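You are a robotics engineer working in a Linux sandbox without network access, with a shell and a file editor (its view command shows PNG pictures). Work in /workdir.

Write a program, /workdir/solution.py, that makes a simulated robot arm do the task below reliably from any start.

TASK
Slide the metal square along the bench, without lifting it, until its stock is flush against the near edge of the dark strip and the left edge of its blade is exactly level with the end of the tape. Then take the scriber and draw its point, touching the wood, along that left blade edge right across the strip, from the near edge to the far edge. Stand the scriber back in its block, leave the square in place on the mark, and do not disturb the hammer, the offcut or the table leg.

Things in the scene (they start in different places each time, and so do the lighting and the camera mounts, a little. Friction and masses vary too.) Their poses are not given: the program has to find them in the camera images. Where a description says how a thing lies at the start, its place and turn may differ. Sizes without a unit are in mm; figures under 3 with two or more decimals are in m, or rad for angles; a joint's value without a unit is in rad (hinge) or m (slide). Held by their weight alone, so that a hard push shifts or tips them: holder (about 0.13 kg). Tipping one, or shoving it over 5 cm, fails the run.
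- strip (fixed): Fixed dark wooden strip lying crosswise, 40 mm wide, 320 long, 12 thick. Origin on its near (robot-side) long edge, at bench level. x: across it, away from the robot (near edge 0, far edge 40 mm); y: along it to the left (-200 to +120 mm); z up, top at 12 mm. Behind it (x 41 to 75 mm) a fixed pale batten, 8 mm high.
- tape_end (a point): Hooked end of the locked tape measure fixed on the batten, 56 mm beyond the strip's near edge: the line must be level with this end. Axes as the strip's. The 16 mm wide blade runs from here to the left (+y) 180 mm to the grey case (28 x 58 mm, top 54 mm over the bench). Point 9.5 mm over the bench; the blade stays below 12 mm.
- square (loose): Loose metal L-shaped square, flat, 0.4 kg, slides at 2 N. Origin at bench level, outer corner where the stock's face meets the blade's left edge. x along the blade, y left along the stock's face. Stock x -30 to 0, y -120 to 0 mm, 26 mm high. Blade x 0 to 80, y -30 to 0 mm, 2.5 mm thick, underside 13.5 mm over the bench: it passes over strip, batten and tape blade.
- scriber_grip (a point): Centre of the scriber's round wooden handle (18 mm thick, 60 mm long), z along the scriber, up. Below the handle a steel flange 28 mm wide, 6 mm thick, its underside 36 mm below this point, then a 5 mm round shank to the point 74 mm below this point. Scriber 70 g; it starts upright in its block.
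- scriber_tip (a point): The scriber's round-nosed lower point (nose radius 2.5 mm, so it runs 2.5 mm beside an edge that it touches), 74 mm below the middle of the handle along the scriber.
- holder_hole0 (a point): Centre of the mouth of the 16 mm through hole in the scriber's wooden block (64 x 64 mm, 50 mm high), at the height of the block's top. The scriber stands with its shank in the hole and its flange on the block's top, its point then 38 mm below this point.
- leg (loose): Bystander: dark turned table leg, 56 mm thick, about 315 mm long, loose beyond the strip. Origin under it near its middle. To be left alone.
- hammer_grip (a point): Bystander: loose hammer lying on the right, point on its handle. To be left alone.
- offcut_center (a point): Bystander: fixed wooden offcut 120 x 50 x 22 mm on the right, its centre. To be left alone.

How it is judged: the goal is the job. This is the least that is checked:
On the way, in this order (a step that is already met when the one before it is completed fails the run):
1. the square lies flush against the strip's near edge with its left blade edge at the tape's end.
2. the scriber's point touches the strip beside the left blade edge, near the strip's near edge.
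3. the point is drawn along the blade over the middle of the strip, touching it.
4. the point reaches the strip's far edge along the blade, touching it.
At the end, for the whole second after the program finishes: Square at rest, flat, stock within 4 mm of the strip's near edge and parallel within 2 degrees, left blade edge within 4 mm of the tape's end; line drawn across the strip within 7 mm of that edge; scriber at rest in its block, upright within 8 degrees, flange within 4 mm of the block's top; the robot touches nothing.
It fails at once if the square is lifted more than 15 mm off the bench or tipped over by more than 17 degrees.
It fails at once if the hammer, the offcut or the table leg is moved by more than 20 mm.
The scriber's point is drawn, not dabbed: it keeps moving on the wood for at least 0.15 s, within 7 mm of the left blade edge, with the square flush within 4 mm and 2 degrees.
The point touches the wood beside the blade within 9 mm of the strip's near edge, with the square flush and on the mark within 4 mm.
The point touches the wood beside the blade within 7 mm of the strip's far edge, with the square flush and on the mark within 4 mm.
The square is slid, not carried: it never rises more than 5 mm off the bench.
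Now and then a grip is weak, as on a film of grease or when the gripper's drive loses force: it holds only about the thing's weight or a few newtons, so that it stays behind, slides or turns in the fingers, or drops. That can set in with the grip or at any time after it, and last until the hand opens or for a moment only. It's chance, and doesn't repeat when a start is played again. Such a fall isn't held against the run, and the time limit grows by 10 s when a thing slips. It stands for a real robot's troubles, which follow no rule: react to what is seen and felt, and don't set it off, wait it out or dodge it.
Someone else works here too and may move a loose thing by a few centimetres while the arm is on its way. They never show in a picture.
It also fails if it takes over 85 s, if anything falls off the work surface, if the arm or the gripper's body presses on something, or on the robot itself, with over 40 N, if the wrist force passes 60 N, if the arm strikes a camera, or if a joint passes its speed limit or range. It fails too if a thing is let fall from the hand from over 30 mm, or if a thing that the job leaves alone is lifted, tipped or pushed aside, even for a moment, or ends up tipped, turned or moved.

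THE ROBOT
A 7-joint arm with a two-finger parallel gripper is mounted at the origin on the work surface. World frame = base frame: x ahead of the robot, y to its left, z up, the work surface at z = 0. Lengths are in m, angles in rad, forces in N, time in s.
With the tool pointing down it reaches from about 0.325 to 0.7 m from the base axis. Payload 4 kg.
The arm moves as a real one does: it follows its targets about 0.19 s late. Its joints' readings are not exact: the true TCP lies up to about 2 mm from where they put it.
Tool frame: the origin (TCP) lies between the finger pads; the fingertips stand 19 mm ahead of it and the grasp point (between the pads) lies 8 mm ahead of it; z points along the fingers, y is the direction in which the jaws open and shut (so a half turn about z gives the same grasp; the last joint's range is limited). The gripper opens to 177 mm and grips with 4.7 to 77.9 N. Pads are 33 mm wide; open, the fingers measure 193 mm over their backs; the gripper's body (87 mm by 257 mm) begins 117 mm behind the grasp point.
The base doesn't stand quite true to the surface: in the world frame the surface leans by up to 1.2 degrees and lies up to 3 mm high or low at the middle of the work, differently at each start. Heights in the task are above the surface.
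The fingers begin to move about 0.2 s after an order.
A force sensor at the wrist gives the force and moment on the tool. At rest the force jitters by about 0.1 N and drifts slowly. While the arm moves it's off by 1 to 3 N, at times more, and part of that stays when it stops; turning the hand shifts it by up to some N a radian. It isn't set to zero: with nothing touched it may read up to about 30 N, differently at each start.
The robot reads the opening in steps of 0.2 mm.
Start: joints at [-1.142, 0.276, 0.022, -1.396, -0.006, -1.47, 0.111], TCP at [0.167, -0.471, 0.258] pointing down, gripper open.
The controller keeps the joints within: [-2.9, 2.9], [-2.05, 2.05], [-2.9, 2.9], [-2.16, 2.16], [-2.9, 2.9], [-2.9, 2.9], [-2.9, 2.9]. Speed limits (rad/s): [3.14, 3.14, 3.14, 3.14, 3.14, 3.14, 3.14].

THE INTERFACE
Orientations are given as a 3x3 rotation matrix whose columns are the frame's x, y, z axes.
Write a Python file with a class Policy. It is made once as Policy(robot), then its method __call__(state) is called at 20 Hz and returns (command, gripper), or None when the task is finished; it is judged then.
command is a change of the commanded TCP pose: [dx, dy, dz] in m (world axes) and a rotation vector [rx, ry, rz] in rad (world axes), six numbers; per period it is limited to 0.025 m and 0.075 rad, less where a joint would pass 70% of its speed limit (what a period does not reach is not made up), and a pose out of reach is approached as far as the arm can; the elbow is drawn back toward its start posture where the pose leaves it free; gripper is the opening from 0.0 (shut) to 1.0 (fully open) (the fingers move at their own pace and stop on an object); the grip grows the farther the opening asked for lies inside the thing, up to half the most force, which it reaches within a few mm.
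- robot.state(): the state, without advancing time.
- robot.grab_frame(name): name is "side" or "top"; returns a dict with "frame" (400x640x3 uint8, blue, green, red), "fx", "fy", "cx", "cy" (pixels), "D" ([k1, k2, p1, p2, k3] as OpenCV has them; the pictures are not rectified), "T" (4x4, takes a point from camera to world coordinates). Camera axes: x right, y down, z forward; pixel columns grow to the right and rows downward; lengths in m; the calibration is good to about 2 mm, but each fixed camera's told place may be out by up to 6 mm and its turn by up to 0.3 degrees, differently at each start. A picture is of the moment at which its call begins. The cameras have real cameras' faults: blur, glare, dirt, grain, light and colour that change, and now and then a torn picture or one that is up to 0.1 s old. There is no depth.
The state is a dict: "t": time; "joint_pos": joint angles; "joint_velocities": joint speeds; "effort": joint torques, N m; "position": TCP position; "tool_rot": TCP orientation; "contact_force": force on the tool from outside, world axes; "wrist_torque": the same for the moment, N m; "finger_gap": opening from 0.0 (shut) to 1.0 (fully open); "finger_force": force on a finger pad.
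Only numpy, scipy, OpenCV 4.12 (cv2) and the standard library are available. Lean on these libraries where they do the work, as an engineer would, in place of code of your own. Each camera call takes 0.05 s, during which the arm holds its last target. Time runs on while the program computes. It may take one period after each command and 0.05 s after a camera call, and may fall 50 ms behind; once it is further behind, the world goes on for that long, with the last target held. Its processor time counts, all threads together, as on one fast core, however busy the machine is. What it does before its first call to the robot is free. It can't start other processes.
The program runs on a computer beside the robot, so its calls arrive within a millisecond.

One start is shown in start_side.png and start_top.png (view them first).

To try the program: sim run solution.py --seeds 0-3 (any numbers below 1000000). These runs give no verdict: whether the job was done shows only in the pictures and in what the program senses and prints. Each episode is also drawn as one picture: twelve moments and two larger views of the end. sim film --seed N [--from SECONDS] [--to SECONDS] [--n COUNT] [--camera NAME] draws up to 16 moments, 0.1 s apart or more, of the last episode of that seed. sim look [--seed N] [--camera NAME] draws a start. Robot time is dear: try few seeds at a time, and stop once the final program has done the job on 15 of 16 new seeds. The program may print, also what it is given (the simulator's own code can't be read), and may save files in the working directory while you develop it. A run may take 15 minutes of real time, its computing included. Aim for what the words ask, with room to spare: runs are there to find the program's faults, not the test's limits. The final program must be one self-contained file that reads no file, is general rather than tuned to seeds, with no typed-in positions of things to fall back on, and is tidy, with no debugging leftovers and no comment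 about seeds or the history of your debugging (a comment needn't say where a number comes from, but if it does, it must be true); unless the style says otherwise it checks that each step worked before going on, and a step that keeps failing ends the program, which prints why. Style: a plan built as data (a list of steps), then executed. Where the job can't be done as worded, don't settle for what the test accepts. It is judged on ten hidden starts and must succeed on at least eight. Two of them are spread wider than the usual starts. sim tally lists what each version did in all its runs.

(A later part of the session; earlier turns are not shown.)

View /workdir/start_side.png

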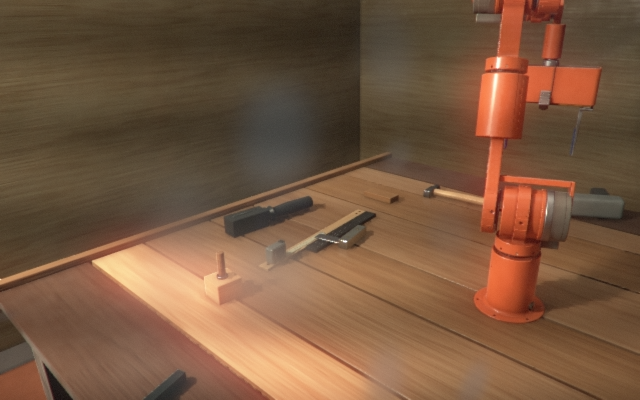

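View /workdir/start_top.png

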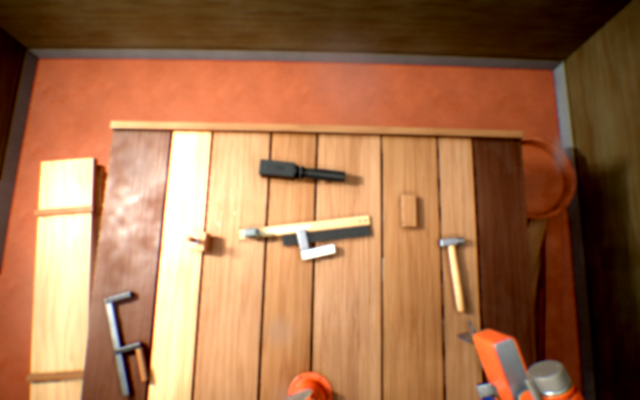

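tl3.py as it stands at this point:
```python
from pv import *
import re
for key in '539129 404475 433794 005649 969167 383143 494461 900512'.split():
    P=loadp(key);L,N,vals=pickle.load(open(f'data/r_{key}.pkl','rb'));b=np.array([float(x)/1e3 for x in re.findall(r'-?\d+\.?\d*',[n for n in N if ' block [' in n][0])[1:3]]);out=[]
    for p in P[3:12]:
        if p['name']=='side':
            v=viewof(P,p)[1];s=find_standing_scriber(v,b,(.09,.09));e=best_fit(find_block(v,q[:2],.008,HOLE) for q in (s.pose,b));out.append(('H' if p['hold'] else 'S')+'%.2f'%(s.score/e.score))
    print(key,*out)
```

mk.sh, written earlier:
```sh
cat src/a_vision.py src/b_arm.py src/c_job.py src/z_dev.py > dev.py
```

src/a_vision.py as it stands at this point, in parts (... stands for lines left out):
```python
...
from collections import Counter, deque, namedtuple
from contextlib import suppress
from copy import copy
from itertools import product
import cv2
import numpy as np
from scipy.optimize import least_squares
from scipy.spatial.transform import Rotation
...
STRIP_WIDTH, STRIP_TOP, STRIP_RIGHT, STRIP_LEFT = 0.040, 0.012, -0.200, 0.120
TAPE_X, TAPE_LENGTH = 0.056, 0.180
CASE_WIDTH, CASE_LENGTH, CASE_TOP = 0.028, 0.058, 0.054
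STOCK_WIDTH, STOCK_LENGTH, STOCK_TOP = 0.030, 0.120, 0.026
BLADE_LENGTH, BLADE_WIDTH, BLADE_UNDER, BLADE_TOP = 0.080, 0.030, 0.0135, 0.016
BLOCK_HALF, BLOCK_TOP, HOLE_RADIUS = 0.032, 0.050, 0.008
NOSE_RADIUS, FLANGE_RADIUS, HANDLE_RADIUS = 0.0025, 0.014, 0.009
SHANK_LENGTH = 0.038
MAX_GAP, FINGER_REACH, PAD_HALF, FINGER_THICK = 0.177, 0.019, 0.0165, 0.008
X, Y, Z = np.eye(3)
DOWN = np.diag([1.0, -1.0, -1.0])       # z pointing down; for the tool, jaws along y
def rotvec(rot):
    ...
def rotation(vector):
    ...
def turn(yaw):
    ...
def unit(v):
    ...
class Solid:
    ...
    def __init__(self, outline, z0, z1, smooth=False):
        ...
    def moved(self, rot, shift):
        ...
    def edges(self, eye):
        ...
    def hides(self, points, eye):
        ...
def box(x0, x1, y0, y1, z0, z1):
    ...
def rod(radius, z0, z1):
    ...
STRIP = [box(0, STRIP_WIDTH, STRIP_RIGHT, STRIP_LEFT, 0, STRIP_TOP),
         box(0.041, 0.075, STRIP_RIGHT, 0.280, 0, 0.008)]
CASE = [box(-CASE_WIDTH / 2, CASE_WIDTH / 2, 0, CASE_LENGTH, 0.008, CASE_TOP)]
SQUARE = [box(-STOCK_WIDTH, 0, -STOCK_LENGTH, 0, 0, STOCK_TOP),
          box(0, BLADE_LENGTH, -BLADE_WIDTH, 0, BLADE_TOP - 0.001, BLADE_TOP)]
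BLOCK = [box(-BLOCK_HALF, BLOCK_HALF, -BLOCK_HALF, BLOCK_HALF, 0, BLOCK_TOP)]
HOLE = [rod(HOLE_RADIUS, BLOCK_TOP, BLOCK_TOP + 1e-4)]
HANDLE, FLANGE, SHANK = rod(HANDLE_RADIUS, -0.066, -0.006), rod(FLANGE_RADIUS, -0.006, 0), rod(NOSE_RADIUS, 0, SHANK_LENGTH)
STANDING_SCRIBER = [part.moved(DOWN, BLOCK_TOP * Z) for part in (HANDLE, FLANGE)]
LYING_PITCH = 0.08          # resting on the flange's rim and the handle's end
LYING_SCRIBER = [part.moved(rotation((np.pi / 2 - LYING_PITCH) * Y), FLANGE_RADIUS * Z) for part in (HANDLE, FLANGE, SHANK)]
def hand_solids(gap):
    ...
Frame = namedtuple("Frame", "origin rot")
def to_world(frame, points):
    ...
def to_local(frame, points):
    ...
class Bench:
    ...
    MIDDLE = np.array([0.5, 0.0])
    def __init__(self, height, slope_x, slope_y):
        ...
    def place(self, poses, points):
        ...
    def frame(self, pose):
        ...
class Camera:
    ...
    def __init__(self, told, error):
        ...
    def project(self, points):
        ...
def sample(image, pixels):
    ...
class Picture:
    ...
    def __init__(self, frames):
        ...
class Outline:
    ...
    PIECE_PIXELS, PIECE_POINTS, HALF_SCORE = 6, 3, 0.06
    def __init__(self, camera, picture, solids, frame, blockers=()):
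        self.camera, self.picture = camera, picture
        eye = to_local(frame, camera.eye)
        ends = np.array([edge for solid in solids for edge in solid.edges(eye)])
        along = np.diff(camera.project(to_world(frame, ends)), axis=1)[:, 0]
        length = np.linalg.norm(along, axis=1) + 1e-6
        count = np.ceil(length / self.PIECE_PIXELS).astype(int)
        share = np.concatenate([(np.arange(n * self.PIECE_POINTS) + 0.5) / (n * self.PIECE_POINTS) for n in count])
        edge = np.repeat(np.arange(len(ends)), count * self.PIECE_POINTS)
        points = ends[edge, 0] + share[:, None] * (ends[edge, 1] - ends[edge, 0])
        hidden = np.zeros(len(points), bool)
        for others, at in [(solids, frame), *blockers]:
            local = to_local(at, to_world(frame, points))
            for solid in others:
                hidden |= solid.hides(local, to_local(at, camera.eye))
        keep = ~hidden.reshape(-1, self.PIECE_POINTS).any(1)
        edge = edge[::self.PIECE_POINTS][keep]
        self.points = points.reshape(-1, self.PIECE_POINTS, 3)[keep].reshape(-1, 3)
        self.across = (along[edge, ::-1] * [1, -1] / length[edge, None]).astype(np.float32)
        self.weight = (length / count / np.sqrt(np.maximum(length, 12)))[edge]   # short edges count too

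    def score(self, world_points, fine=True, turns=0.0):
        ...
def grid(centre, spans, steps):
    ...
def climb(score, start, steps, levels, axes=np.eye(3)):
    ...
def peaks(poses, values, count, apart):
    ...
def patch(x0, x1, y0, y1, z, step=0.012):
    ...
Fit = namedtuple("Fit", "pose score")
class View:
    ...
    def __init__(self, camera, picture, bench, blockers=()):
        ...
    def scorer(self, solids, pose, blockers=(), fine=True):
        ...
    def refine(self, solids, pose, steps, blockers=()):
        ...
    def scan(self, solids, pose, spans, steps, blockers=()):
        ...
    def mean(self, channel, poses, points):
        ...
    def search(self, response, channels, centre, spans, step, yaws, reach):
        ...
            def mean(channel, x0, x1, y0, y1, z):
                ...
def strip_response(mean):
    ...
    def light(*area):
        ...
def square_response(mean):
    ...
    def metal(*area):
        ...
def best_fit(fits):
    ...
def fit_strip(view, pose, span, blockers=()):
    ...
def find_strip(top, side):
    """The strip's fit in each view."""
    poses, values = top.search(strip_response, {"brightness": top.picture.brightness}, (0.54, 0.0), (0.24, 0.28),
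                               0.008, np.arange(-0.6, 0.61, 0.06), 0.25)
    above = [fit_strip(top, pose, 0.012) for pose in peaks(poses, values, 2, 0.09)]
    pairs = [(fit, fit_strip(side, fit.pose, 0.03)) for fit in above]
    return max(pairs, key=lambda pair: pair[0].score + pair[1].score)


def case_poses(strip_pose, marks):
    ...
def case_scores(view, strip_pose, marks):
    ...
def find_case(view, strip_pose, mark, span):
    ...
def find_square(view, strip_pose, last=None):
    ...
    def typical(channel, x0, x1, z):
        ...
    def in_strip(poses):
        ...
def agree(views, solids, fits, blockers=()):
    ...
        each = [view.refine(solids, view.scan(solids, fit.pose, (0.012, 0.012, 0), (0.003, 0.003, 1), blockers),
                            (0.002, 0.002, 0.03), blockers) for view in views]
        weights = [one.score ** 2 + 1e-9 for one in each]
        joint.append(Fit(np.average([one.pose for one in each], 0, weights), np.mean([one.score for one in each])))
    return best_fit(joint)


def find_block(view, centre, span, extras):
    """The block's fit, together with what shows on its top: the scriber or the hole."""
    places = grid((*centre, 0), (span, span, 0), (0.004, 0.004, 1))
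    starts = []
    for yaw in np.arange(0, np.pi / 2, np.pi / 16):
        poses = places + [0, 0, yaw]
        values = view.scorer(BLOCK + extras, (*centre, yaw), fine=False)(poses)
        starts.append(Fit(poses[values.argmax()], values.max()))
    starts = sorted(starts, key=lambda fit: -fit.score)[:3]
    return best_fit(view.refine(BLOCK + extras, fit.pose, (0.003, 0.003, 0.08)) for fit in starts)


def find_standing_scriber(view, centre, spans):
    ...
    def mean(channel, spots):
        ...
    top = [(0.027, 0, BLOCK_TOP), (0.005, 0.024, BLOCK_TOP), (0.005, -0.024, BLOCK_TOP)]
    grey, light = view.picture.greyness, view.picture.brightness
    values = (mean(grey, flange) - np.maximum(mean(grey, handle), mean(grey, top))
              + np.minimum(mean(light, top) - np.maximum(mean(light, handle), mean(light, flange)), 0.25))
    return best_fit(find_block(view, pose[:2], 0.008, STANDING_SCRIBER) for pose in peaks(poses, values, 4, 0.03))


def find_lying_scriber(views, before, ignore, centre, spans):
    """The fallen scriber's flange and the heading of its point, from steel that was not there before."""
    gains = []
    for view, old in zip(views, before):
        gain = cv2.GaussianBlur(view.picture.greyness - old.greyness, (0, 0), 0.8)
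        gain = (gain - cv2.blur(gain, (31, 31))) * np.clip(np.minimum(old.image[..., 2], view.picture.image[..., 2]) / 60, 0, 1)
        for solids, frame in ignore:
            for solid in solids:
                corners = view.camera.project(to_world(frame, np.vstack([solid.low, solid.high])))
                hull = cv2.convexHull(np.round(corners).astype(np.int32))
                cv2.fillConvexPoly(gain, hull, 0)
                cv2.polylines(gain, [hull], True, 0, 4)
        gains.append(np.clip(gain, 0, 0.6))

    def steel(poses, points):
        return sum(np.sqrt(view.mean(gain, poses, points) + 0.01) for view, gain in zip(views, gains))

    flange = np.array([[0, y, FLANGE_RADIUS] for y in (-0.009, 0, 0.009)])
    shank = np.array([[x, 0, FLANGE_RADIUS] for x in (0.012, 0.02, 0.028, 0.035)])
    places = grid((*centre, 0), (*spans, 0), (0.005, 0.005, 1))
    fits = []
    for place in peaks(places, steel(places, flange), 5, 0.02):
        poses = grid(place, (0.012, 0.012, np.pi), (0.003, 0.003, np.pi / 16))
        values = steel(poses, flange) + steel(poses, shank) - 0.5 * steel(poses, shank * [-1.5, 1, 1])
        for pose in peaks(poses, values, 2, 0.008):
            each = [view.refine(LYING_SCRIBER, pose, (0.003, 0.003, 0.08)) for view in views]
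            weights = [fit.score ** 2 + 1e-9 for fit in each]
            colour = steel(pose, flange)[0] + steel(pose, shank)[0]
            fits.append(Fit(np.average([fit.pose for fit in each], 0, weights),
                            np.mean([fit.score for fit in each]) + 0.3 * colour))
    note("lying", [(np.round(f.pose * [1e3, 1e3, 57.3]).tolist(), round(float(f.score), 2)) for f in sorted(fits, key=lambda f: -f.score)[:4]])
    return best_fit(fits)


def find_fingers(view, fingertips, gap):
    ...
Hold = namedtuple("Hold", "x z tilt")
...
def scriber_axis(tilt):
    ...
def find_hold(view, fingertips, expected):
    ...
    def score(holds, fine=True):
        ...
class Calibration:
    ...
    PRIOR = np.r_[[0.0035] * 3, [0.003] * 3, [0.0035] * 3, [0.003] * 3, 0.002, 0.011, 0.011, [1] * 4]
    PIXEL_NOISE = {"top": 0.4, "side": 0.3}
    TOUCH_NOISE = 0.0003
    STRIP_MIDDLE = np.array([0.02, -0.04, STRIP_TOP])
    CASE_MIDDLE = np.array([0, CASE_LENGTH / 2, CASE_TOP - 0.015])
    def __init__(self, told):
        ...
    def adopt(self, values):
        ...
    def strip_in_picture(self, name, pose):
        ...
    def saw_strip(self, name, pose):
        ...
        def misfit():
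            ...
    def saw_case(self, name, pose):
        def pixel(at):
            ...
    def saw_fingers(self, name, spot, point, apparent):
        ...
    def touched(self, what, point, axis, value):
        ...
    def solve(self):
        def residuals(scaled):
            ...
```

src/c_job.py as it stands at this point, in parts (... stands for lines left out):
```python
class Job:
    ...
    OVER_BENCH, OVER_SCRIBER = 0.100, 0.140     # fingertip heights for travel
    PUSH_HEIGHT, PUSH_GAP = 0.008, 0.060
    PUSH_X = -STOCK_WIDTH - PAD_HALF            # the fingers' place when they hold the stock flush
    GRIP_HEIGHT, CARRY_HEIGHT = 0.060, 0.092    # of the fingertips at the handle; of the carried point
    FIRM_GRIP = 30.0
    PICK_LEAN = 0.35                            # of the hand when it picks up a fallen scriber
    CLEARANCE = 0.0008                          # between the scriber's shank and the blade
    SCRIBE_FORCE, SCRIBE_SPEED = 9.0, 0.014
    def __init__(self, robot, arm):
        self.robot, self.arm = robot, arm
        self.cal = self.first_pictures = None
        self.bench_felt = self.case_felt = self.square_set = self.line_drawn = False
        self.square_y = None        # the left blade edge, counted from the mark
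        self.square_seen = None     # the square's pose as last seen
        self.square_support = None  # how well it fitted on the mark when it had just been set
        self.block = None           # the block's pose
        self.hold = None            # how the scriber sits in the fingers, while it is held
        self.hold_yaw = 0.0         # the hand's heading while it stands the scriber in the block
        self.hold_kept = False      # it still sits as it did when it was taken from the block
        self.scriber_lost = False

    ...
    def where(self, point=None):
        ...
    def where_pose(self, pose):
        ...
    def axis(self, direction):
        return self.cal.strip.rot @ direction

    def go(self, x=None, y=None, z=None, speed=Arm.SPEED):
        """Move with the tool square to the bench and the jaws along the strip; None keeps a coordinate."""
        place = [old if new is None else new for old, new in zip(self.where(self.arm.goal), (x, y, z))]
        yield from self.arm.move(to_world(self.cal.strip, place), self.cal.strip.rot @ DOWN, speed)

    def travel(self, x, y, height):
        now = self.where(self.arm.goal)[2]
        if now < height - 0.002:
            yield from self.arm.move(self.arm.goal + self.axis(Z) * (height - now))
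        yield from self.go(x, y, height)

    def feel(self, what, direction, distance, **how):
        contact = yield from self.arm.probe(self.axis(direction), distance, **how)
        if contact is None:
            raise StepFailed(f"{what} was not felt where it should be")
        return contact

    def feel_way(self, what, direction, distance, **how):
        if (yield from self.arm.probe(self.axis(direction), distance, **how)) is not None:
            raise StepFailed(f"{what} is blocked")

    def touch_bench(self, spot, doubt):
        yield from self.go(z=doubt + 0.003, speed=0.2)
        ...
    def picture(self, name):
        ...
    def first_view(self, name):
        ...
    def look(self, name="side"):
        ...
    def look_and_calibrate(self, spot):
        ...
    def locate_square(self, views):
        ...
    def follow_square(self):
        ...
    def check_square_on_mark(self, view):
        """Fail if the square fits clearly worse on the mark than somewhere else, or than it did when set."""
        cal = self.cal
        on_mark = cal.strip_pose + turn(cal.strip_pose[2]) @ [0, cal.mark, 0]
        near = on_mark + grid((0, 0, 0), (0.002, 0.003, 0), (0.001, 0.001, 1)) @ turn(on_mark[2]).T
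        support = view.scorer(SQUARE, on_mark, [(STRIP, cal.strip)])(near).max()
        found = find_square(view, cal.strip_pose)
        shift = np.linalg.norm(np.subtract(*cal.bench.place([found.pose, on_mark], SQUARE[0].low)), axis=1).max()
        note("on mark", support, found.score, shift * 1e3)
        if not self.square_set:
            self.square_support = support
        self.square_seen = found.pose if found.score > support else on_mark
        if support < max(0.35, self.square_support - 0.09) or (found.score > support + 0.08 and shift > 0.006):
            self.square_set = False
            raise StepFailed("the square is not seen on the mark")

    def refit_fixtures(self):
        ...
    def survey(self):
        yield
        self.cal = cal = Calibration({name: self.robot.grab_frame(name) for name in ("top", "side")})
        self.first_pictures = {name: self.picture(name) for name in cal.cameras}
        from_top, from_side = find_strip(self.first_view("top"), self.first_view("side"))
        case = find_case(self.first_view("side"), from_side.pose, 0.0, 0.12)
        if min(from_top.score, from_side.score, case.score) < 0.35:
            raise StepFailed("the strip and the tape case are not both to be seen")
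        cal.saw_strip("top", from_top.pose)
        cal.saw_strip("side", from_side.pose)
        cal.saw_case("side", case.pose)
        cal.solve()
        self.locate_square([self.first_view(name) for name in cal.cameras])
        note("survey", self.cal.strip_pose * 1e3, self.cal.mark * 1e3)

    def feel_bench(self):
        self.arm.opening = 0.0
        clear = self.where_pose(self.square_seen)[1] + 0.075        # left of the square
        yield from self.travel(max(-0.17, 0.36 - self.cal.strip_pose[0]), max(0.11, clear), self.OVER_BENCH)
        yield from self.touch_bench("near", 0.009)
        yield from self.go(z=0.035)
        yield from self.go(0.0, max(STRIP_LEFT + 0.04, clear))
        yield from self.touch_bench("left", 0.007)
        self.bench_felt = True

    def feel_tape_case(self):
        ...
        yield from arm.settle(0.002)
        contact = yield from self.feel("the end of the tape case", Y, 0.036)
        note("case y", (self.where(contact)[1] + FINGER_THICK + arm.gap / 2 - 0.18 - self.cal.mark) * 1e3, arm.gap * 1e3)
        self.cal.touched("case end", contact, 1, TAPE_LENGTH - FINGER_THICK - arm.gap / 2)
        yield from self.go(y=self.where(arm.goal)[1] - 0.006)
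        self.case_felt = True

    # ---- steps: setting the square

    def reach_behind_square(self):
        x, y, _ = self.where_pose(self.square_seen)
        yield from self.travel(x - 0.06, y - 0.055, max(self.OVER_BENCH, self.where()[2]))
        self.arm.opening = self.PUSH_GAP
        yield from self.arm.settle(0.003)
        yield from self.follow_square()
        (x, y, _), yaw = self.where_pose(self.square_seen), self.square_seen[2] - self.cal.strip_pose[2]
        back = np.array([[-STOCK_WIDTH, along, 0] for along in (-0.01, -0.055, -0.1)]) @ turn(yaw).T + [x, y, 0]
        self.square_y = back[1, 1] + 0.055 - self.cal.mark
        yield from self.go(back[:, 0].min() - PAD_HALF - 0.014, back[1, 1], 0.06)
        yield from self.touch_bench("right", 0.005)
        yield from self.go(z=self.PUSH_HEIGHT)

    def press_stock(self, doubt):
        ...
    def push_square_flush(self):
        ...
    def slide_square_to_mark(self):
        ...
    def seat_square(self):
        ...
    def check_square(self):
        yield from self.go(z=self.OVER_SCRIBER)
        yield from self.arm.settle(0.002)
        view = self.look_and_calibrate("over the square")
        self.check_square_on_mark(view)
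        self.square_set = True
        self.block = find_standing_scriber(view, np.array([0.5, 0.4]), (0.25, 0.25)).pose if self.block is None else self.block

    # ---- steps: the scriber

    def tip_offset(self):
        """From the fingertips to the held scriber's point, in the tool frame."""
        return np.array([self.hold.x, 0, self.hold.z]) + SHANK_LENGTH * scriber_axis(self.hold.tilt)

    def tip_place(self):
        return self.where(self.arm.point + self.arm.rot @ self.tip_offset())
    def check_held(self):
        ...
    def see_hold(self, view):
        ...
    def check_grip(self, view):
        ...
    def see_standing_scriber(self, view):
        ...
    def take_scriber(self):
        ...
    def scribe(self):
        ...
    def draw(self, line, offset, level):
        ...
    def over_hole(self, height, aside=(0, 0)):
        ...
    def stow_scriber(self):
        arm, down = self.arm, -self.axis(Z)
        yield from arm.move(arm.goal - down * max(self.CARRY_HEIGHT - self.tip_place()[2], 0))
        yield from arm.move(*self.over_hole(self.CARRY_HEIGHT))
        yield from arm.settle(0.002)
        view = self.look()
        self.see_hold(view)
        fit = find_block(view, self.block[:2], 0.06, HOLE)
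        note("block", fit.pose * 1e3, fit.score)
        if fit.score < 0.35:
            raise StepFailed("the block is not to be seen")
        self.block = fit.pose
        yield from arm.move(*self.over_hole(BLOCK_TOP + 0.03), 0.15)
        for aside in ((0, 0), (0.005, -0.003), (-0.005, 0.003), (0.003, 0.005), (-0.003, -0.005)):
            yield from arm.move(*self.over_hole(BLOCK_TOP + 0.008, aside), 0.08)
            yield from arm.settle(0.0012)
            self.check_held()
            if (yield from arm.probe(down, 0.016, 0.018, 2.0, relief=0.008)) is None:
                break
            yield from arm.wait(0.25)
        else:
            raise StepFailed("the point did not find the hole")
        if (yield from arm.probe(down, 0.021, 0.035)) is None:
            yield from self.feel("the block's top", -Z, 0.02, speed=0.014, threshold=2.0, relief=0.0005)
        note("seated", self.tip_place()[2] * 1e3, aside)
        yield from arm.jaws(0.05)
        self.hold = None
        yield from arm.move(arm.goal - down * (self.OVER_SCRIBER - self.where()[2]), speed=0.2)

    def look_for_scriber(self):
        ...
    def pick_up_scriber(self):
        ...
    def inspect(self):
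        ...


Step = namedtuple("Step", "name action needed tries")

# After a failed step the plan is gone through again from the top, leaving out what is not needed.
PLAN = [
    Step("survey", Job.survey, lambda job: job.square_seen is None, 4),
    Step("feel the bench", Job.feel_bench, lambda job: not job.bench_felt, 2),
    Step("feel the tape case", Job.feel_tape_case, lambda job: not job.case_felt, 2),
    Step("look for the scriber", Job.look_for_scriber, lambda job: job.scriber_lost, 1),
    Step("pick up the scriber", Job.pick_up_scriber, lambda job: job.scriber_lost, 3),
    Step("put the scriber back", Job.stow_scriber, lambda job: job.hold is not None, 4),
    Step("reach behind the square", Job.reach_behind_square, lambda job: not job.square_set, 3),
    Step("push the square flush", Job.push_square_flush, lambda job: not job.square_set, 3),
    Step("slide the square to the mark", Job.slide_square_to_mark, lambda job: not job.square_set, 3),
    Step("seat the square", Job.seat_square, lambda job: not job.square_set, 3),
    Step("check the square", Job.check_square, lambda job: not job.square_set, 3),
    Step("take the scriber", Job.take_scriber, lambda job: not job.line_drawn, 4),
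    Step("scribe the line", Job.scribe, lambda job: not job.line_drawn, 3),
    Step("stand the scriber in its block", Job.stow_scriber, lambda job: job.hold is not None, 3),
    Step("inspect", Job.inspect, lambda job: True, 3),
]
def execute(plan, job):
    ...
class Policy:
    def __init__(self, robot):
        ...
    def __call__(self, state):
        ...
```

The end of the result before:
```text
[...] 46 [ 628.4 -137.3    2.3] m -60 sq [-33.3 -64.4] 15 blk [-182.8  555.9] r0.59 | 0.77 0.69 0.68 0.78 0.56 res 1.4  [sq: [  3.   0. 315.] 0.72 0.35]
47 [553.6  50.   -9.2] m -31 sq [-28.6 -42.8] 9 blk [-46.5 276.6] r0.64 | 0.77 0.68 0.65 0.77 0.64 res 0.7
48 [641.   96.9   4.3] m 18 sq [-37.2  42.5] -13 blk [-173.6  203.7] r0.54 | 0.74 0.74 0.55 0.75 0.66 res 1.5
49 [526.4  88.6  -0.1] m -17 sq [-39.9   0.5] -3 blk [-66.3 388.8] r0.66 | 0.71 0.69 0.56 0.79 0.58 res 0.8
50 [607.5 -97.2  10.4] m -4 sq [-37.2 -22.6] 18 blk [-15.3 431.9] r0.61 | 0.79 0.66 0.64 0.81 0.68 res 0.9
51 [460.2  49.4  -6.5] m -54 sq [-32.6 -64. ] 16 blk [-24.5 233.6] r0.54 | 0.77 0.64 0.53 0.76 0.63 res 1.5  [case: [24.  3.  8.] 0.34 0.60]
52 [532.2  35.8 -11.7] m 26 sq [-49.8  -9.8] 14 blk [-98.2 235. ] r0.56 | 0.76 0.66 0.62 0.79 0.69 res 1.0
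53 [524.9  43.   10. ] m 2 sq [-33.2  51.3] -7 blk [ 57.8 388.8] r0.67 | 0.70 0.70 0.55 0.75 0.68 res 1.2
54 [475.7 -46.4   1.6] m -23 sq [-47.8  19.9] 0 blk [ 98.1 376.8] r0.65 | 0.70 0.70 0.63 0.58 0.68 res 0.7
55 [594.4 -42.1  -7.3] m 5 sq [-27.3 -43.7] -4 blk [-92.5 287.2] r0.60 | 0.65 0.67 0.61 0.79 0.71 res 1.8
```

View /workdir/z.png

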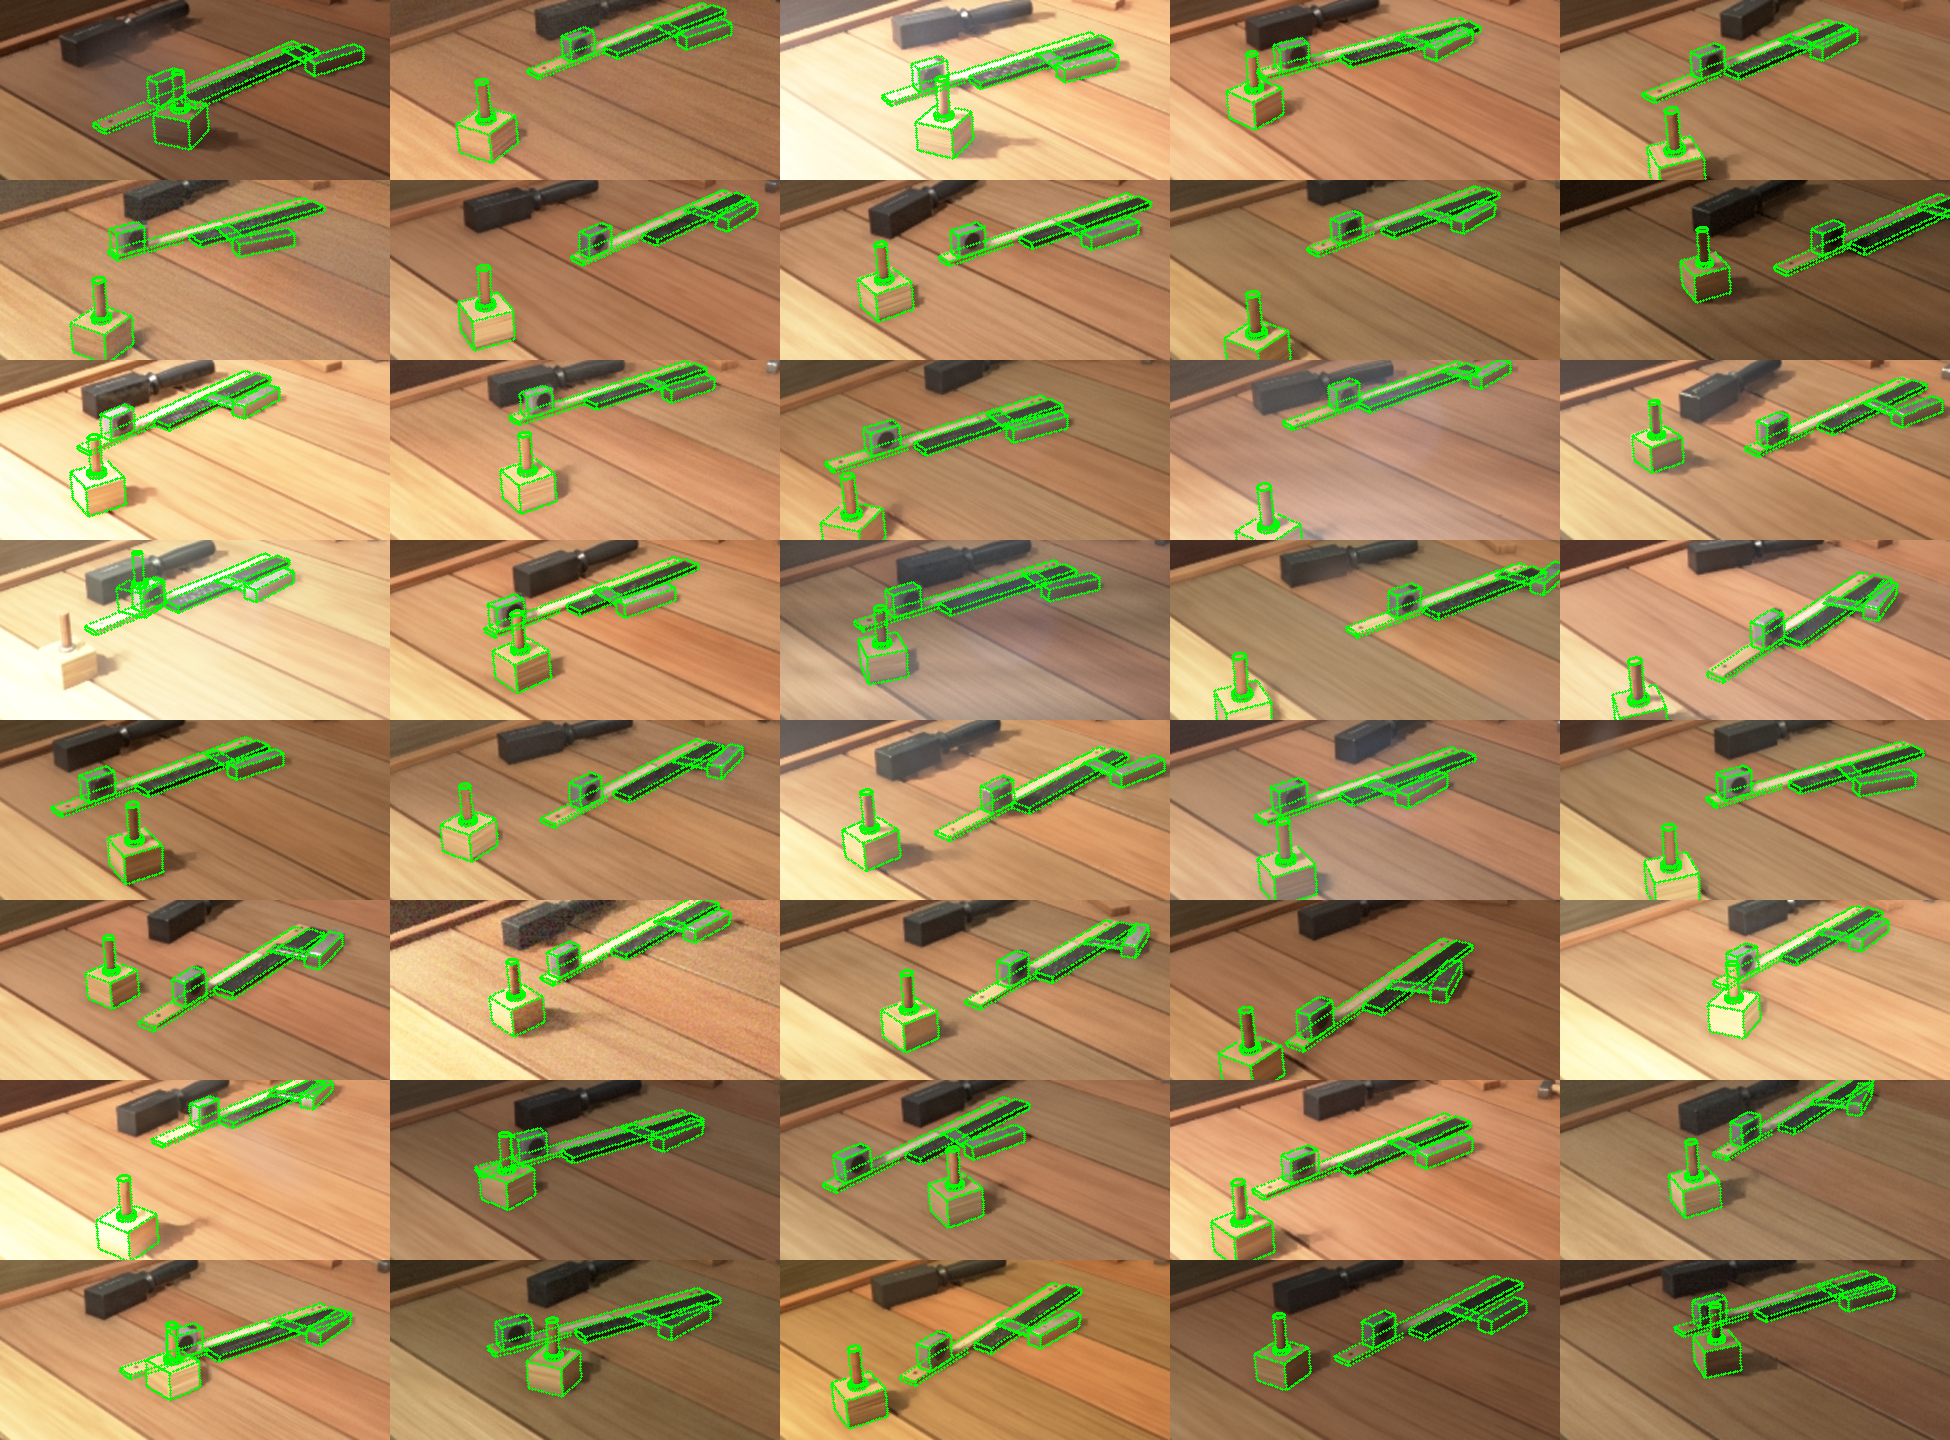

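```bash
cd /workdir; python3 - <<'E'
def rep(a,b):
    global s
    assert a in s,a
    s=s.replace(a,b)
def between(a,b,new):
    global s
    i=s.index(a);j=s.index(b,i);s=s[:i]+new+s[j:]
s=open('src/a_vision.py').read()
rep("peaks(poses, values, 2, 0.09)","peaks(poses, values, 3, 0.06)")
between("def find_block","def find_lying",'''def block_starts(view, centre, span, extras, turns):
    """For each of some turns of the block, its best place on a grid."""
    places = grid((*centre, 0), (span, span, 0), (0.004, 0.004, 1))
    for yaw in np.arange(turns) * np.pi / 2 / turns:
        values = view.scorer(BLOCK + extras, (*centre, yaw), fine=False)(places + yaw * Z)
        yield Fit(places[values.argmax()] + yaw * Z, values.max())


def find_block(view, centre, span, extras):
    """The block's fit, together with what shows on its top: the scriber or the hole."""
    starts = sorted(block_starts(view, centre, span, extras, 8), key=lambda fit: -fit.score)[:3]
    return best_fit(view.refine(BLOCK + extras, fit.pose, (0.003, 0.003, 0.08)) for fit in starts)


def find_standing_scriber(view, centre, spans):
    """Search by edges, and by colour for a grey flange under a redder handle; then fit scriber and block."""
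    poses = grid((*centre, 0), (*spans, 0), (0.004, 0.004, 1))
    toward = unit(np.r_[view.camera.eye[:2] - centre, 0])
    sideways = np.cross(toward, Z)

    def mean(channel, spots):
        return view.mean(channel, poses, np.array([a * toward + b * sideways + z * Z for a, b, z in spots]))

    flange = [(0.012, 0, 0.053), (0.009, 0.008, 0.053), (0.009, -0.008, 0.053)]
    handle = [(0.008, 0, z) for z in (0.066, 0.08, 0.095)]
    top = [(0.027, 0, BLOCK_TOP), (0.005, 0.024, BLOCK_TOP), (0.005, -0.024, BLOCK_TOP)]
    grey, light = view.picture.greyness, view.picture.brightness
    colour = (mean(grey, flange) - np.maximum(mean(grey, handle), mean(grey, top))
              + np.minimum(mean(light, top) - np.maximum(mean(light, handle), mean(light, flange)), 0.25))
    places = [np.r_[centre, 0], *peaks(poses, colour, 4, 0.03)]
    poses = grid((*centre, 0), (*spans, 0), (0.006, 0.006, 1))
    places += peaks(poses, view.scorer(STANDING_SCRIBER, (*centre, 0), fine=False)(poses), 6, 0.03)
    rough = [best_fit(block_starts(view, place[:2], 0.008, STANDING_SCRIBER, 4)) for place in places]
    starts = peaks(np.array([fit.pose for fit in rough]), np.array([fit.score for fit in rough]), 2, 0.01)
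    return best_fit(find_block(view, pose[:2], 0.008, STANDING_SCRIBER) for pose in starts)


''')
rep('''        self.weight = (length''','''        self.visible = keep.sum() / max(self_visible, 1)
        self.weight = (length''')
between("        hidden = np.zeros(len(points), bool)","        edge = edge[::self",'''
        def unhidden(others, at):
            local, its_eye = to_local(at, to_world(frame, points)), to_local(at, camera.eye)
            hidden = np.any([solid.hides(local, its_eye) for solid in others], 0)
            return ~hidden.reshape(-1, self.PIECE_POINTS).any(1)

        facing = unhidden(solids, frame)
        keep = np.all([facing, *(unhidden(*blocker) for blocker in blockers)], 0)
''')
rep("self.visible = keep.sum() / max(self_visible, 1)","self.visible_share = keep.sum() / facing.sum()")
open('src/a_vision.py','w').write(s)

s=open('src/c_job.py').read()
between("    def travel(","    def feel(",'''    def travel(self, x, y, height):
        """Go up, across and down to a height, passing over the scriber if it stands near the way."""
        start = self.where(self.arm.goal)
        way = np.linspace(start[:2], (x, y), 30)
        near_block = np.linalg.norm(way - self.where_pose(self.block)[:2], axis=1).min() < 0.12
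        across = max(height, self.OVER_SCRIBER) if near_block else height
        if start[2] < across - 0.002:
            yield from self.arm.move(self.arm.goal + self.axis(Z) * (across - start[2]))
        yield from self.go(x, y, across)
        if across > height:
            yield from self.go(z=height)

''')
between("    def feel_bench","    # ---- steps: setting",'''    def free_spot(self):
        """A bare place within easy reach, near the block and well on the robot's side of the strip."""
        spots = grid((-0.13, 0.25, 0), (0.1, 0.25, 0), (0.02, 0.02, 1))
        world = to_world(self.cal.strip, spots)
        reach = np.linalg.norm(world[:, :2], axis=1)
        to_block = np.linalg.norm(world[:, :2] - self.block[:2], axis=1)
        free = (reach > 0.36) & (reach < 0.68) & (to_block > 0.15) & (spots[:, 1] > self.where_pose(self.square_seen)[1] + 0.09)
        if not free.any():
            free = (reach > 0.36) & (to_block > 0.11) & (spots[:, 1] > self.where_pose(self.square_seen)[1] + 0.05)
        return spots[np.where(free, to_block + 1.5 * spots[:, 0], np.inf).argmin(), :2]

    def feel_bench(self):
        self.arm.opening = 0.0
        yield from self.travel(*self.free_spot(), self.OVER_BENCH)
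        yield from self.touch_bench("free spot", 0.011)

    def feel_tape_case(self):
        """Touch the case's right end, where the tape comes out: that fixes the mark."""
        arm = self.arm
        yield from self.travel(TAPE_X, self.cal.mark + TAPE_LENGTH - FINGER_THICK - 0.034, 0.08)
        yield from self.go(z=0.034, speed=0.15)
        yield from self.go(y=self.where(arm.goal)[1] + 0.01)
        yield from arm.settle(0.003)
        contact = yield from self.feel("the end of the tape case", Y, 0.052, speed=0.018)
        note("case y", (self.where(contact)[1] + FINGER_THICK + arm.gap / 2 - 0.18 - self.cal.mark) * 1e3, arm.gap * 1e3)
        self.cal.touched("case", contact, 1, TAPE_LENGTH - FINGER_THICK - arm.gap / 2)
        yield from self.go(y=self.where(arm.goal)[1] - 0.008)

    def feel_strip(self):
        """Touch the strip's near edge at the end away from the square; the stock will touch it elsewhere."""
        left_is_free = self.where_pose(self.square_seen)[1] < 0.02
        yield from self.travel(-PAD_HALF - 0.02, STRIP_LEFT - 0.025 if left_is_free else STRIP_RIGHT + 0.025, 0.06)
        yield from self.touch_bench("by the strip", 0.008)
        yield from self.go(z=0.004)
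        yield from self.arm.wait(0.25)
        contact = yield from self.feel("the strip", X, 0.04, speed=0.018)
        note("strip x", (self.where(contact)[0] + PAD_HALF) * 1e3)
        self.cal.touched("strip", contact, 0, -PAD_HALF)
        yield from self.go(x=-PAD_HALF - 0.008)

''')
rep('self.touch_bench("right", 0.005)','self.touch_bench("behind the square", 0.006)')
rep("        self.bench_felt = self.case_felt = self.square_set","        self.square_set")
between('    Step("feel the bench"','    Step("look for','''    Step("feel the bench", Job.feel_bench, lambda job: "free spot" not in job.cal.touches, 2),
    Step("feel the tape case", Job.feel_tape_case, lambda job: "case" not in job.cal.touches, 2),
    Step("feel the strip", Job.feel_strip, lambda job: "strip" not in job.cal.touches, 2),
''')
between("        self.block = find_standing_scriber(view, np.array([0.5, 0.4])","\n    # ---- steps: the scriber","")
rep('''        self.locate_square([self.first_view(name) for name in cal.cameras])
''','''        standing = find_standing_scriber(self.first_view("side"), np.array([0.5, 0.4]), (0.25, 0.24))
        if standing.score < 0.35:
            raise StepFailed("the scriber in its block is not to be seen")
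        self.block = standing.pose
        self.locate_square([self.first_view(name) for name in cal.cameras])
''')
rep('''        support = view.scorer(SQUARE, on_mark, [(STRIP, cal.strip)])(near).max()
''','''        blockers = view.blockers + [(STRIP, cal.strip), (BLOCK + STANDING_SCRIBER, cal.bench.frame(self.block))]
        outline = Outline(view.camera, view.picture, SQUARE, cal.bench.frame(on_mark), blockers)
        support = outline.score(cal.bench.place(near, outline.points)).max()
        leeway = 0.08 + 0.3 * (1 - outline.visible_share)
''')
rep("self.square_support - 0.09) or (found.score > support + 0.08 and","self.square_support - leeway) or (found.score > support + leeway and")
rep('note("on mark", support, found.score, shift * 1e3)','note("on mark", support, found.score, shift * 1e3, leeway)')
open('src/c_job.py','w').write(s)
E
sed -i 's/(.25,.25))$/(.25,.24))/' tv3.py; OMP_NUM_THREADS=1 python3 tv3.py | awk -F'|' '/\[[a-z]+:/ || /^(31|16|48|51)/'
```

```text
 2 [580.8 -34.7  -9.9] m 6 sq [-47.5 -29.7] 1 blk [-165.2  490.4] r0.69 | 0.76 0.73 0.70 0.80 0.61 res 0.9  [blk: [  0.   0. 369.] 0.70 0.48]  [tstrip: [11.  4.  8.] 0.70 0.61]
 6 [568.6  99.3  -3. ] m -9 sq [-41.2   7.9] -16 blk [-118.6  331.8] r0.64 | 0.76 0.71 0.53 0.77 0.57 res 0.6  [blk: [  0.   0. 148.] 0.53 0.39]
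16 [472.5 102.5  -3.4] m -69 sq [ -29.7 -128.3] -11 blk [-56.1 194.8] r0.52 | 0.70 0.68 0.48 0.77 0.65 res 0.7
26 [640.9  33.2   4.8] m -10 sq [-47.1 -12.8] 1 blk [-93.7 374.1] r0.65 | 0.75 0.69 0.70 0.77 0.61 res 1.0  [blk: [  0.   0. 290.] 0.70 0.53]
27 [653.3 -84.2  -4.4] m 19 sq [-44.1 -22.7] -4 blk [-216.3  419.4] r0.59 | 0.77 0.70 0.58 0.75 0.61 res 0.7  [case: [12.  1.  2.] 0.56 0.62]  [blk: [  0.   0. 284.] 0.58 0.38]
31 [610.6  25.1  -1.2] m -64 sq [-48.6 -11.7] 4 blk [-49.8 392.1] r0.71 | 0.71 0.68 0.66 0.78 0.48 res 1.0  [blk: [  0.   0. 276.] 0.66 0.43]
32 [578.6  18.2  -4.5] m 33 sq [-33.7  59.3] -7 blk [-112.7  322.9] r0.60 | 0.74 0.73 0.56 0.79 0.68 res 0.8  [case: [10.  0.  2.] 0.48 0.66]
33 [600.1  49.1  -5.7] m -23 sq [-35.1 -74.8] -10 blk [-102.1  315.6] r0.65 | 0.75 0.62 0.55 0.73 0.61 res 1.0  [case: [10.  0.  0.] 0.42 0.61]
35 [452.   37.7  10.2] m -65 sq [-29.1 -38.4] 12 blk [ 56.8 442.6] r0.65 | 0.71 0.58 0.52 0.79 0.67 res 1.2  [sq: [ 4.  0. 12.] 0.57 0.68]  [tstrip: [ 5.  1. 11.] 0.57 0.68]
38 [460.   -5.6   2.8] m -66 sq [-38.6 -79. ] -12 blk [102.4 393.5] r0.67 | 0.75 0.66 0.56 0.80 0.61 res 0.8  [tstrip: [ 3.  2. 11.] 0.54 0.62]
48 [641.   96.9   4.3] m 18 sq [-37.2  42.5] -13 blk [-173.4  203.5] r0.54 | 0.74 0.74 0.55 0.75 0.66 res 1.5
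51 [460.2  49.4  -6.5] m -54 sq [-32.6 -64. ] 16 blk [-24.5 233.6] r0.54 | 0.77 0.64 0.53 0.76 0.63 res 1.5  [case: [24.  3.  8.] 0.34 0.60]
```

```bash
cd /workdir; python3 - <<'E'
def rep(a,b):
    global s
    assert a in s,a
    s=s.replace(a,b)
def between(a,b,new):
    global s
    i=s.index(a);j=s.index(b,i);s=s[:i]+new+s[j:]
s=open('src/a_vision.py').read()
between("    places += peaks(poses, view.scorer(STANDING","def find_lying",'''    places += peaks(poses, view.scorer(STANDING_SCRIBER, (*centre, 0), fine=False)(poses) - not_wooden(poses), 6, 0.03)
    rough = [best_fit(block_starts(view, place[:2], 0.008, STANDING_SCRIBER, 4)) for place in places]
    poses = np.array([fit.pose for fit in rough])
    fits = [find_block(view, pose[:2], 0.008, STANDING_SCRIBER)
            for pose in peaks(poses, [fit.score for fit in rough] - not_wooden(poses), 2, 0.01)]
    return max(fits, key=lambda fit: fit.score - not_wooden(fit.pose)[0])


''')
rep('''    places = [np.r_[centre, 0], *peaks''','''    wood = np.median(mean(light, top))

    def not_wooden(poses):
        """A penalty where dark things show in place of the block's pale top and the handle."""
        spots = np.array([a * toward + b * sideways + z * Z for a, b, z in top + handle + [(0.032, 0, 0.025)]])
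        seen = sample(light, view.camera.project(view.bench.place(poses * [1, 1, 0], spots)))
        return 0.6 * np.maximum(wood - seen - np.repeat([0.1, 0.5, 0.5], [3, 3, 1]), 0).mean(1)

    places = [np.r_[centre, 0], *peaks''')
open('src/a_vision.py','w').write(s)
E
OMP_NUM_THREADS=1 python3 tv3.py > o.txt; awk -F'|' '/\[blk:/ || /^(31|16|48|51)/' o.txt; awk -F'|' '{print $2}' o.txt | awk '{print $5}' | sort | head -4; python3 tl3.py
```

```text
16 [472.5 102.5  -3.4] m -69 sq [ -29.7 -128.3] -11 blk [-56.1 194.8] r0.52 | 0.70 0.68 0.48 0.77 0.65 res 0.7
31 [610.6  25.1  -1.2] m -64 sq [-48.6 -11.7] 4 blk [-49.8 392.1] r0.71 | 0.71 0.68 0.66 0.78 0.48 res 1.0
48 [641.   96.9   4.3] m 18 sq [-37.2  42.5] -13 blk [-173.4  203.5] r0.54 | 0.74 0.74 0.55 0.75 0.66 res 1.5
51 [460.2  49.4  -6.5] m -54 sq [-32.6 -64. ] 16 blk [-24.5 233.6] r0.54 | 0.77 0.64 0.53 0.76 0.63 res 1.5  [case: [24.  3.  8.] 0.34 0.60]
0.48
0.50
0.52
0.56
539129 S1.06 S1.07 S1.11 H0.65 H0.67 H0.66 S1.06 S1.06 S1.07
404475 S1.11 S1.11 S1.09 H0.69 H0.68 H0.69 S1.06
433794 S1.11 S1.12 S1.19 H0.63 H0.63 H0.62 S1.13 H0.64 H0.62
005649 S1.13 S1.10 S1.18 H0.65 H0.71 S0.97 H0.65 H0.71 S1.07
969167 S1.10 S1.10 S1.11 H0.66 H0.66 H0.66 S1.12 H0.66 H0.65
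383143 S1.14 S1.11 H0.68 H0.70 H0.70 S1.06 H0.69 H0.69
494461 S1.09 S1.10 H0.65 H0.62 H0.65 S1.13 H0.65 H0.65
900512 S1.11 S1.11 S1.12 H0.68 H0.70 H0.69 S1.08 H0.68 H0.70
```

```bash
cd /workdir; python3 - <<'E'
s=open('src/c_job.py').read()
a='''        fit = find_block(view, self.block[:2], 0.06, HOLE)
'''
assert a in s
s=s.replace(a,'''        stayed, found = (find_block(view, self.block[:2], span, HOLE) for span in (0.008, 0.06))
        fit = found if found.score > stayed.score + 0.05 else stayed
''')
open('src/c_job.py','w').write(s)
E
sh mk.sh; for s in 16 48 31 25; do sim run dev.py --seeds $s > o$s.txt & done; wait; cat o16.txt o48.txt o31.txt o25.txt | grep -v "=="
```

```text
seed 16: ran (63.83 s, 1.48 s of it while the program computed)
  peaks (forces smoothed over 0.04 s; joint_speed as a share of its limit): {'wrist_N': 22.78, 'joint_speed': 0.7}
  printed:
      0.3 survey [472.37 102.08 -59.39] -68.27
    key 269514
      5.1 resync [ 0.8  11.32 -1.49]
      6.8 bench 2.79
     12.0 case y 7.03 0.47
     15.6 bench 1.07
     17.6 strip x 5.14
     20.4 follow [ 4.35  5.16 -0.14] 0.67 [3.42 6.12 0.16] 0.69
     22.4 bench 2.55
     25.2 press -0.24 0.15
     25.3 refit [-0.09  0.13  0.29  0.17  0.08 -0.1   0.26 -0.48 -0.11 -0.2   0.08 -0.87 -0.34  0.2  -0.6   0.29] [  3.83  -3.6   -8.22 475.1  108.05 -62.12 -67.16]
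     29.3 caged 0.03 119.68 26.24
     31.7 press -0.05 -0.14
     33.0 fingers [-2.45  1.05 -0.  ] 0.78
     33.0 on mark 0.70 0.69 12.87 0.08
     34.7 fingers [-0.35  0.35  0.  ] 0.75
     34.7 on mark 0.72 0.67 12.46 0.08
     34.7 block [429.84 305.44 346.03] 0.66 0.67
     37.4 grip 17.23 38.95 first 19.11
     38.5 hold [1.25 9.25 0.  ] 0.55 [ -2.25   9.75 -11.17] 0.59
     40.2 hold [ 2.   10.5   1.43] 0.79 [ 1.75 10.25  2.15] 0.79
     40.2 on mark 0.72 0.70 9.29 0.08
     43.6 edge 1.27
     46.8 landed [ 1.02  3.36 11.63]
     50.1 far edge 41.18
     53.0 hold [ -2.5    9.13 -10.17] 0.59 [-2.5   9.13 -9.88] 0.59
     53.0 block [430.27 304.8  339.37] 0.74
     60.7 seated 14.37 (-0.005, 0.003)
     62.1 block [432.1  307.19 419.05] 0.63 0.64
     62.1 on mark 0.72 0.74 5.38 0.08
    done after 62.4 s
seed 16 drawn, picture: /workdir/pics/film_79_16.png
1 run
seed 48: ran (57.13 s, 1.68 s of it while the program computed)
  peaks (forces smoothed over 0.04 s; joint_speed as a share of its limit): {'wrist_N': 15.12, 'joint_speed': 0.35}
  printed:
      0.4 survey [641.01  96.88  74.37] 19.07
    key 185923
      6.1 bench 1.09
     11.4 case y 2.69 0.47
     15.0 bench -0.91
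     16.6 strip x -4.61
     18.5 follow [-6.69  0.57 -0.19] 0.69 [-6.9   0.81 -0.03] 0.69
     20.8 bench -0.22
     23.9 press 0.06 0.08
     24.1 refit [ 0.12 -0.02  0.12 -0.09 -0.32  0.03  0.6   0.3   0.83 -0.48  0.43 -0.44 -0.43 -0.55  0.43 -0.34] [ -1.21  -1.35 -12.68 636.25  96.28  76.15  22.37]
     27.8 caged 0.04 119.68 26.34
     30.2 press -0.00 -0.02
     31.6 fingers [ 1.4  -1.75 -0.  ] 0.73
     31.6 on mark 0.70 0.72 3.98 0.08
     33.1 fingers [-0.35 -1.4  -0.  ] 0.67
     33.1 on mark 0.70 0.72 4.35 0.16
     33.1 block [ 446.72  291.51 1338.1 ] 0.68 0.63
     35.8 grip 17.23 38.95 first 21.15
     36.9 hold [ 1.   14.38  1.86] 0.70 [ 3.5   7.88 14.18] 0.69
     38.4 hold [2.5  9.88 1.15] 0.86 [2.5  9.88 1.29] 0.86
     38.4 on mark 0.70 0.71 5.38 0.08
     41.8 edge 2.12
     44.6 landed [ 1.01  3.45 12.45]
     47.9 far edge 41.90
     49.9 hold [ 3.5  12.58 -5.3 ] 0.73 [ 3.5  12.58 -5.16] 0.73
     49.9 block [ 447.    291.68 1341.43] 0.71
     54.0 seated 11.56 (0, 0)
     55.4 block [ 447.03  292.31 1344.45] 0.66 0.61
     55.4 on mark 0.70 0.72 4.77 0.18
    done after 55.7 s
seed 48 drawn, picture: /workdir/pics/film_80_48.png
1 run
seed 31: ran (57.5 s, 1.4 s of it while the program computed)
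  peaks (forces smoothed over 0.04 s; joint_speed as a share of its limit): {'wrist_N': 16.34, 'joint_speed': 0.28}
  printed:
      0.3 survey [610.08  25.88 -20.76] -63.60
    key 449456
      5.8 bench 2.96
     10.4 case y -0.18 0.47
     13.0 bench 3.24
     14.7 strip x -2.45
     16.8 follow [-5.79 -0.89 -0.19] 0.72 [-5.84 -0.97 -0.11] 0.72
     19.0 bench -2.33
     21.9 press -0.04 0.01
     22.1 refit [-0.09  0.02  0.48 -0.04 -0.28  0.02  0.36  0.11  0.6  -0.3  -0.32 -0.75 -0.18  0.68  0.37  0.27] [  1.42  20.41   6.5  606.81  28.94 -12.49 -66.43]
     26.5 caged 0.24 119.68 26.26
     29.0 press -0.04 0.47
     30.3 fingers [-0.35 -0.35  0.  ] 0.72
     30.3 on mark 0.67 0.67 1.31 0.08
     32.4 fingers [2.1 0.  0. ] 0.64
     32.4 on mark 0.62 0.64 6.66 0.08
     32.4 block [561.16 424.55 -20.32] 0.53 0.47
     35.2 grip 17.23 38.95 first 19.11
     36.3 hold [1.5  7.23 2.72] 0.67 [1.5  7.23 2.58] 0.67
     38.3 hold [ 6.25  9.73 -7.02] 0.66 [ 6.25  9.73 -6.88] 0.66
     38.3 on mark 0.64 0.65 6.62 0.08
     41.7 edge 1.78
     44.7 landed [ 1.01  3.25 11.32]
     47.9 far edge 38.92
     50.4 hold [2.5  7.8  1.29] 0.69 [2.5  7.8  1.29] 0.69
     50.4 block [561.87 424.49 -20.32] 0.51
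     54.3 seated 12.70 (0, 0)
     55.8 block [ 562.02  425.55 1574.45] 0.52 0.45
     55.8 on mark 0.62 0.64 6.59 0.08
    done after 56.1 s
seed 31 drawn, picture: /workdir/pics/film_78_31.png
1 run
seed 25: ran (58.04 s, 1.34 s of it while the program computed)
  peaks (forces smoothed over 0.04 s; joint_speed as a share of its limit): {'wrist_N': 18.17, 'joint_speed': 0.7}
  printed:
      0.3 survey [ 419.15 -129.55  -51.62] -46.85
    key 071460
      5.0 resync [-2.34 11.49 -2.48]
      6.3 bench 8.66
     10.9 case y -3.42 0.47
     13.7 bench 0.77
     15.8 strip x 4.29
     17.9 follow [ 1.06 -2.67 -1.91] 0.67 [ 4.36 -3.6  -1.58] 0.68
     20.1 bench -0.20
     22.4 press -1.53 0.36
     22.6 refit [ 0.12 -0.03  0.19  0.11 -0.1  -0.04 -0.17 -0.56  0.55  0.16  0.55 -0.91 -0.16 -1.16 -0.13  0.47] [   2.14  -17.96   -6.    422.2  -132.64  -55.33  -45.99]
     26.6 caged 0.17 119.68 26.32
     29.1 press -0.05 0.68
     30.4 fingers [ 4.9  0.7 -0. ] 0.76
     30.4 on mark 0.66 0.67 5.09 0.08
     32.8 fingers [ 2.1 -1.4 -0. ] 0.73
     32.8 on mark 0.68 0.69 4.68 0.08
     32.8 block [ 546.61  279.79 1254.45] 0.71 0.66
     35.5 grip 17.23 38.95 first 21.15
     36.5 hold [-2.25  6.95 -0.72] 0.73 [-2.25  6.95 -0.86] 0.73
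     38.7 hold [-4.    6.45 -0.43] 0.77 [-4.    6.45 -0.43] 0.77
     38.7 on mark 0.65 0.66 6.80 0.08
     42.6 edge -2.65
     45.3 landed [ 1.02  3.26 10.74]
     48.5 far edge 40.91
     50.9 hold [-3.    5.69  1.86] 0.74 [-3.    5.69  2.15] 0.74
     50.9 block [ 548.3   280.73 1327.78] 0.75
     54.8 seated 13.23 (0, 0)
     56.3 block [ 550.66  277.31 -310.  ] 0.71 0.66
     56.3 on mark 0.68 0.69 1.49 0.08
    done after 56.6 s
seed 25 drawn, picture: /workdir/pics/film_81_25.png
1 run
```

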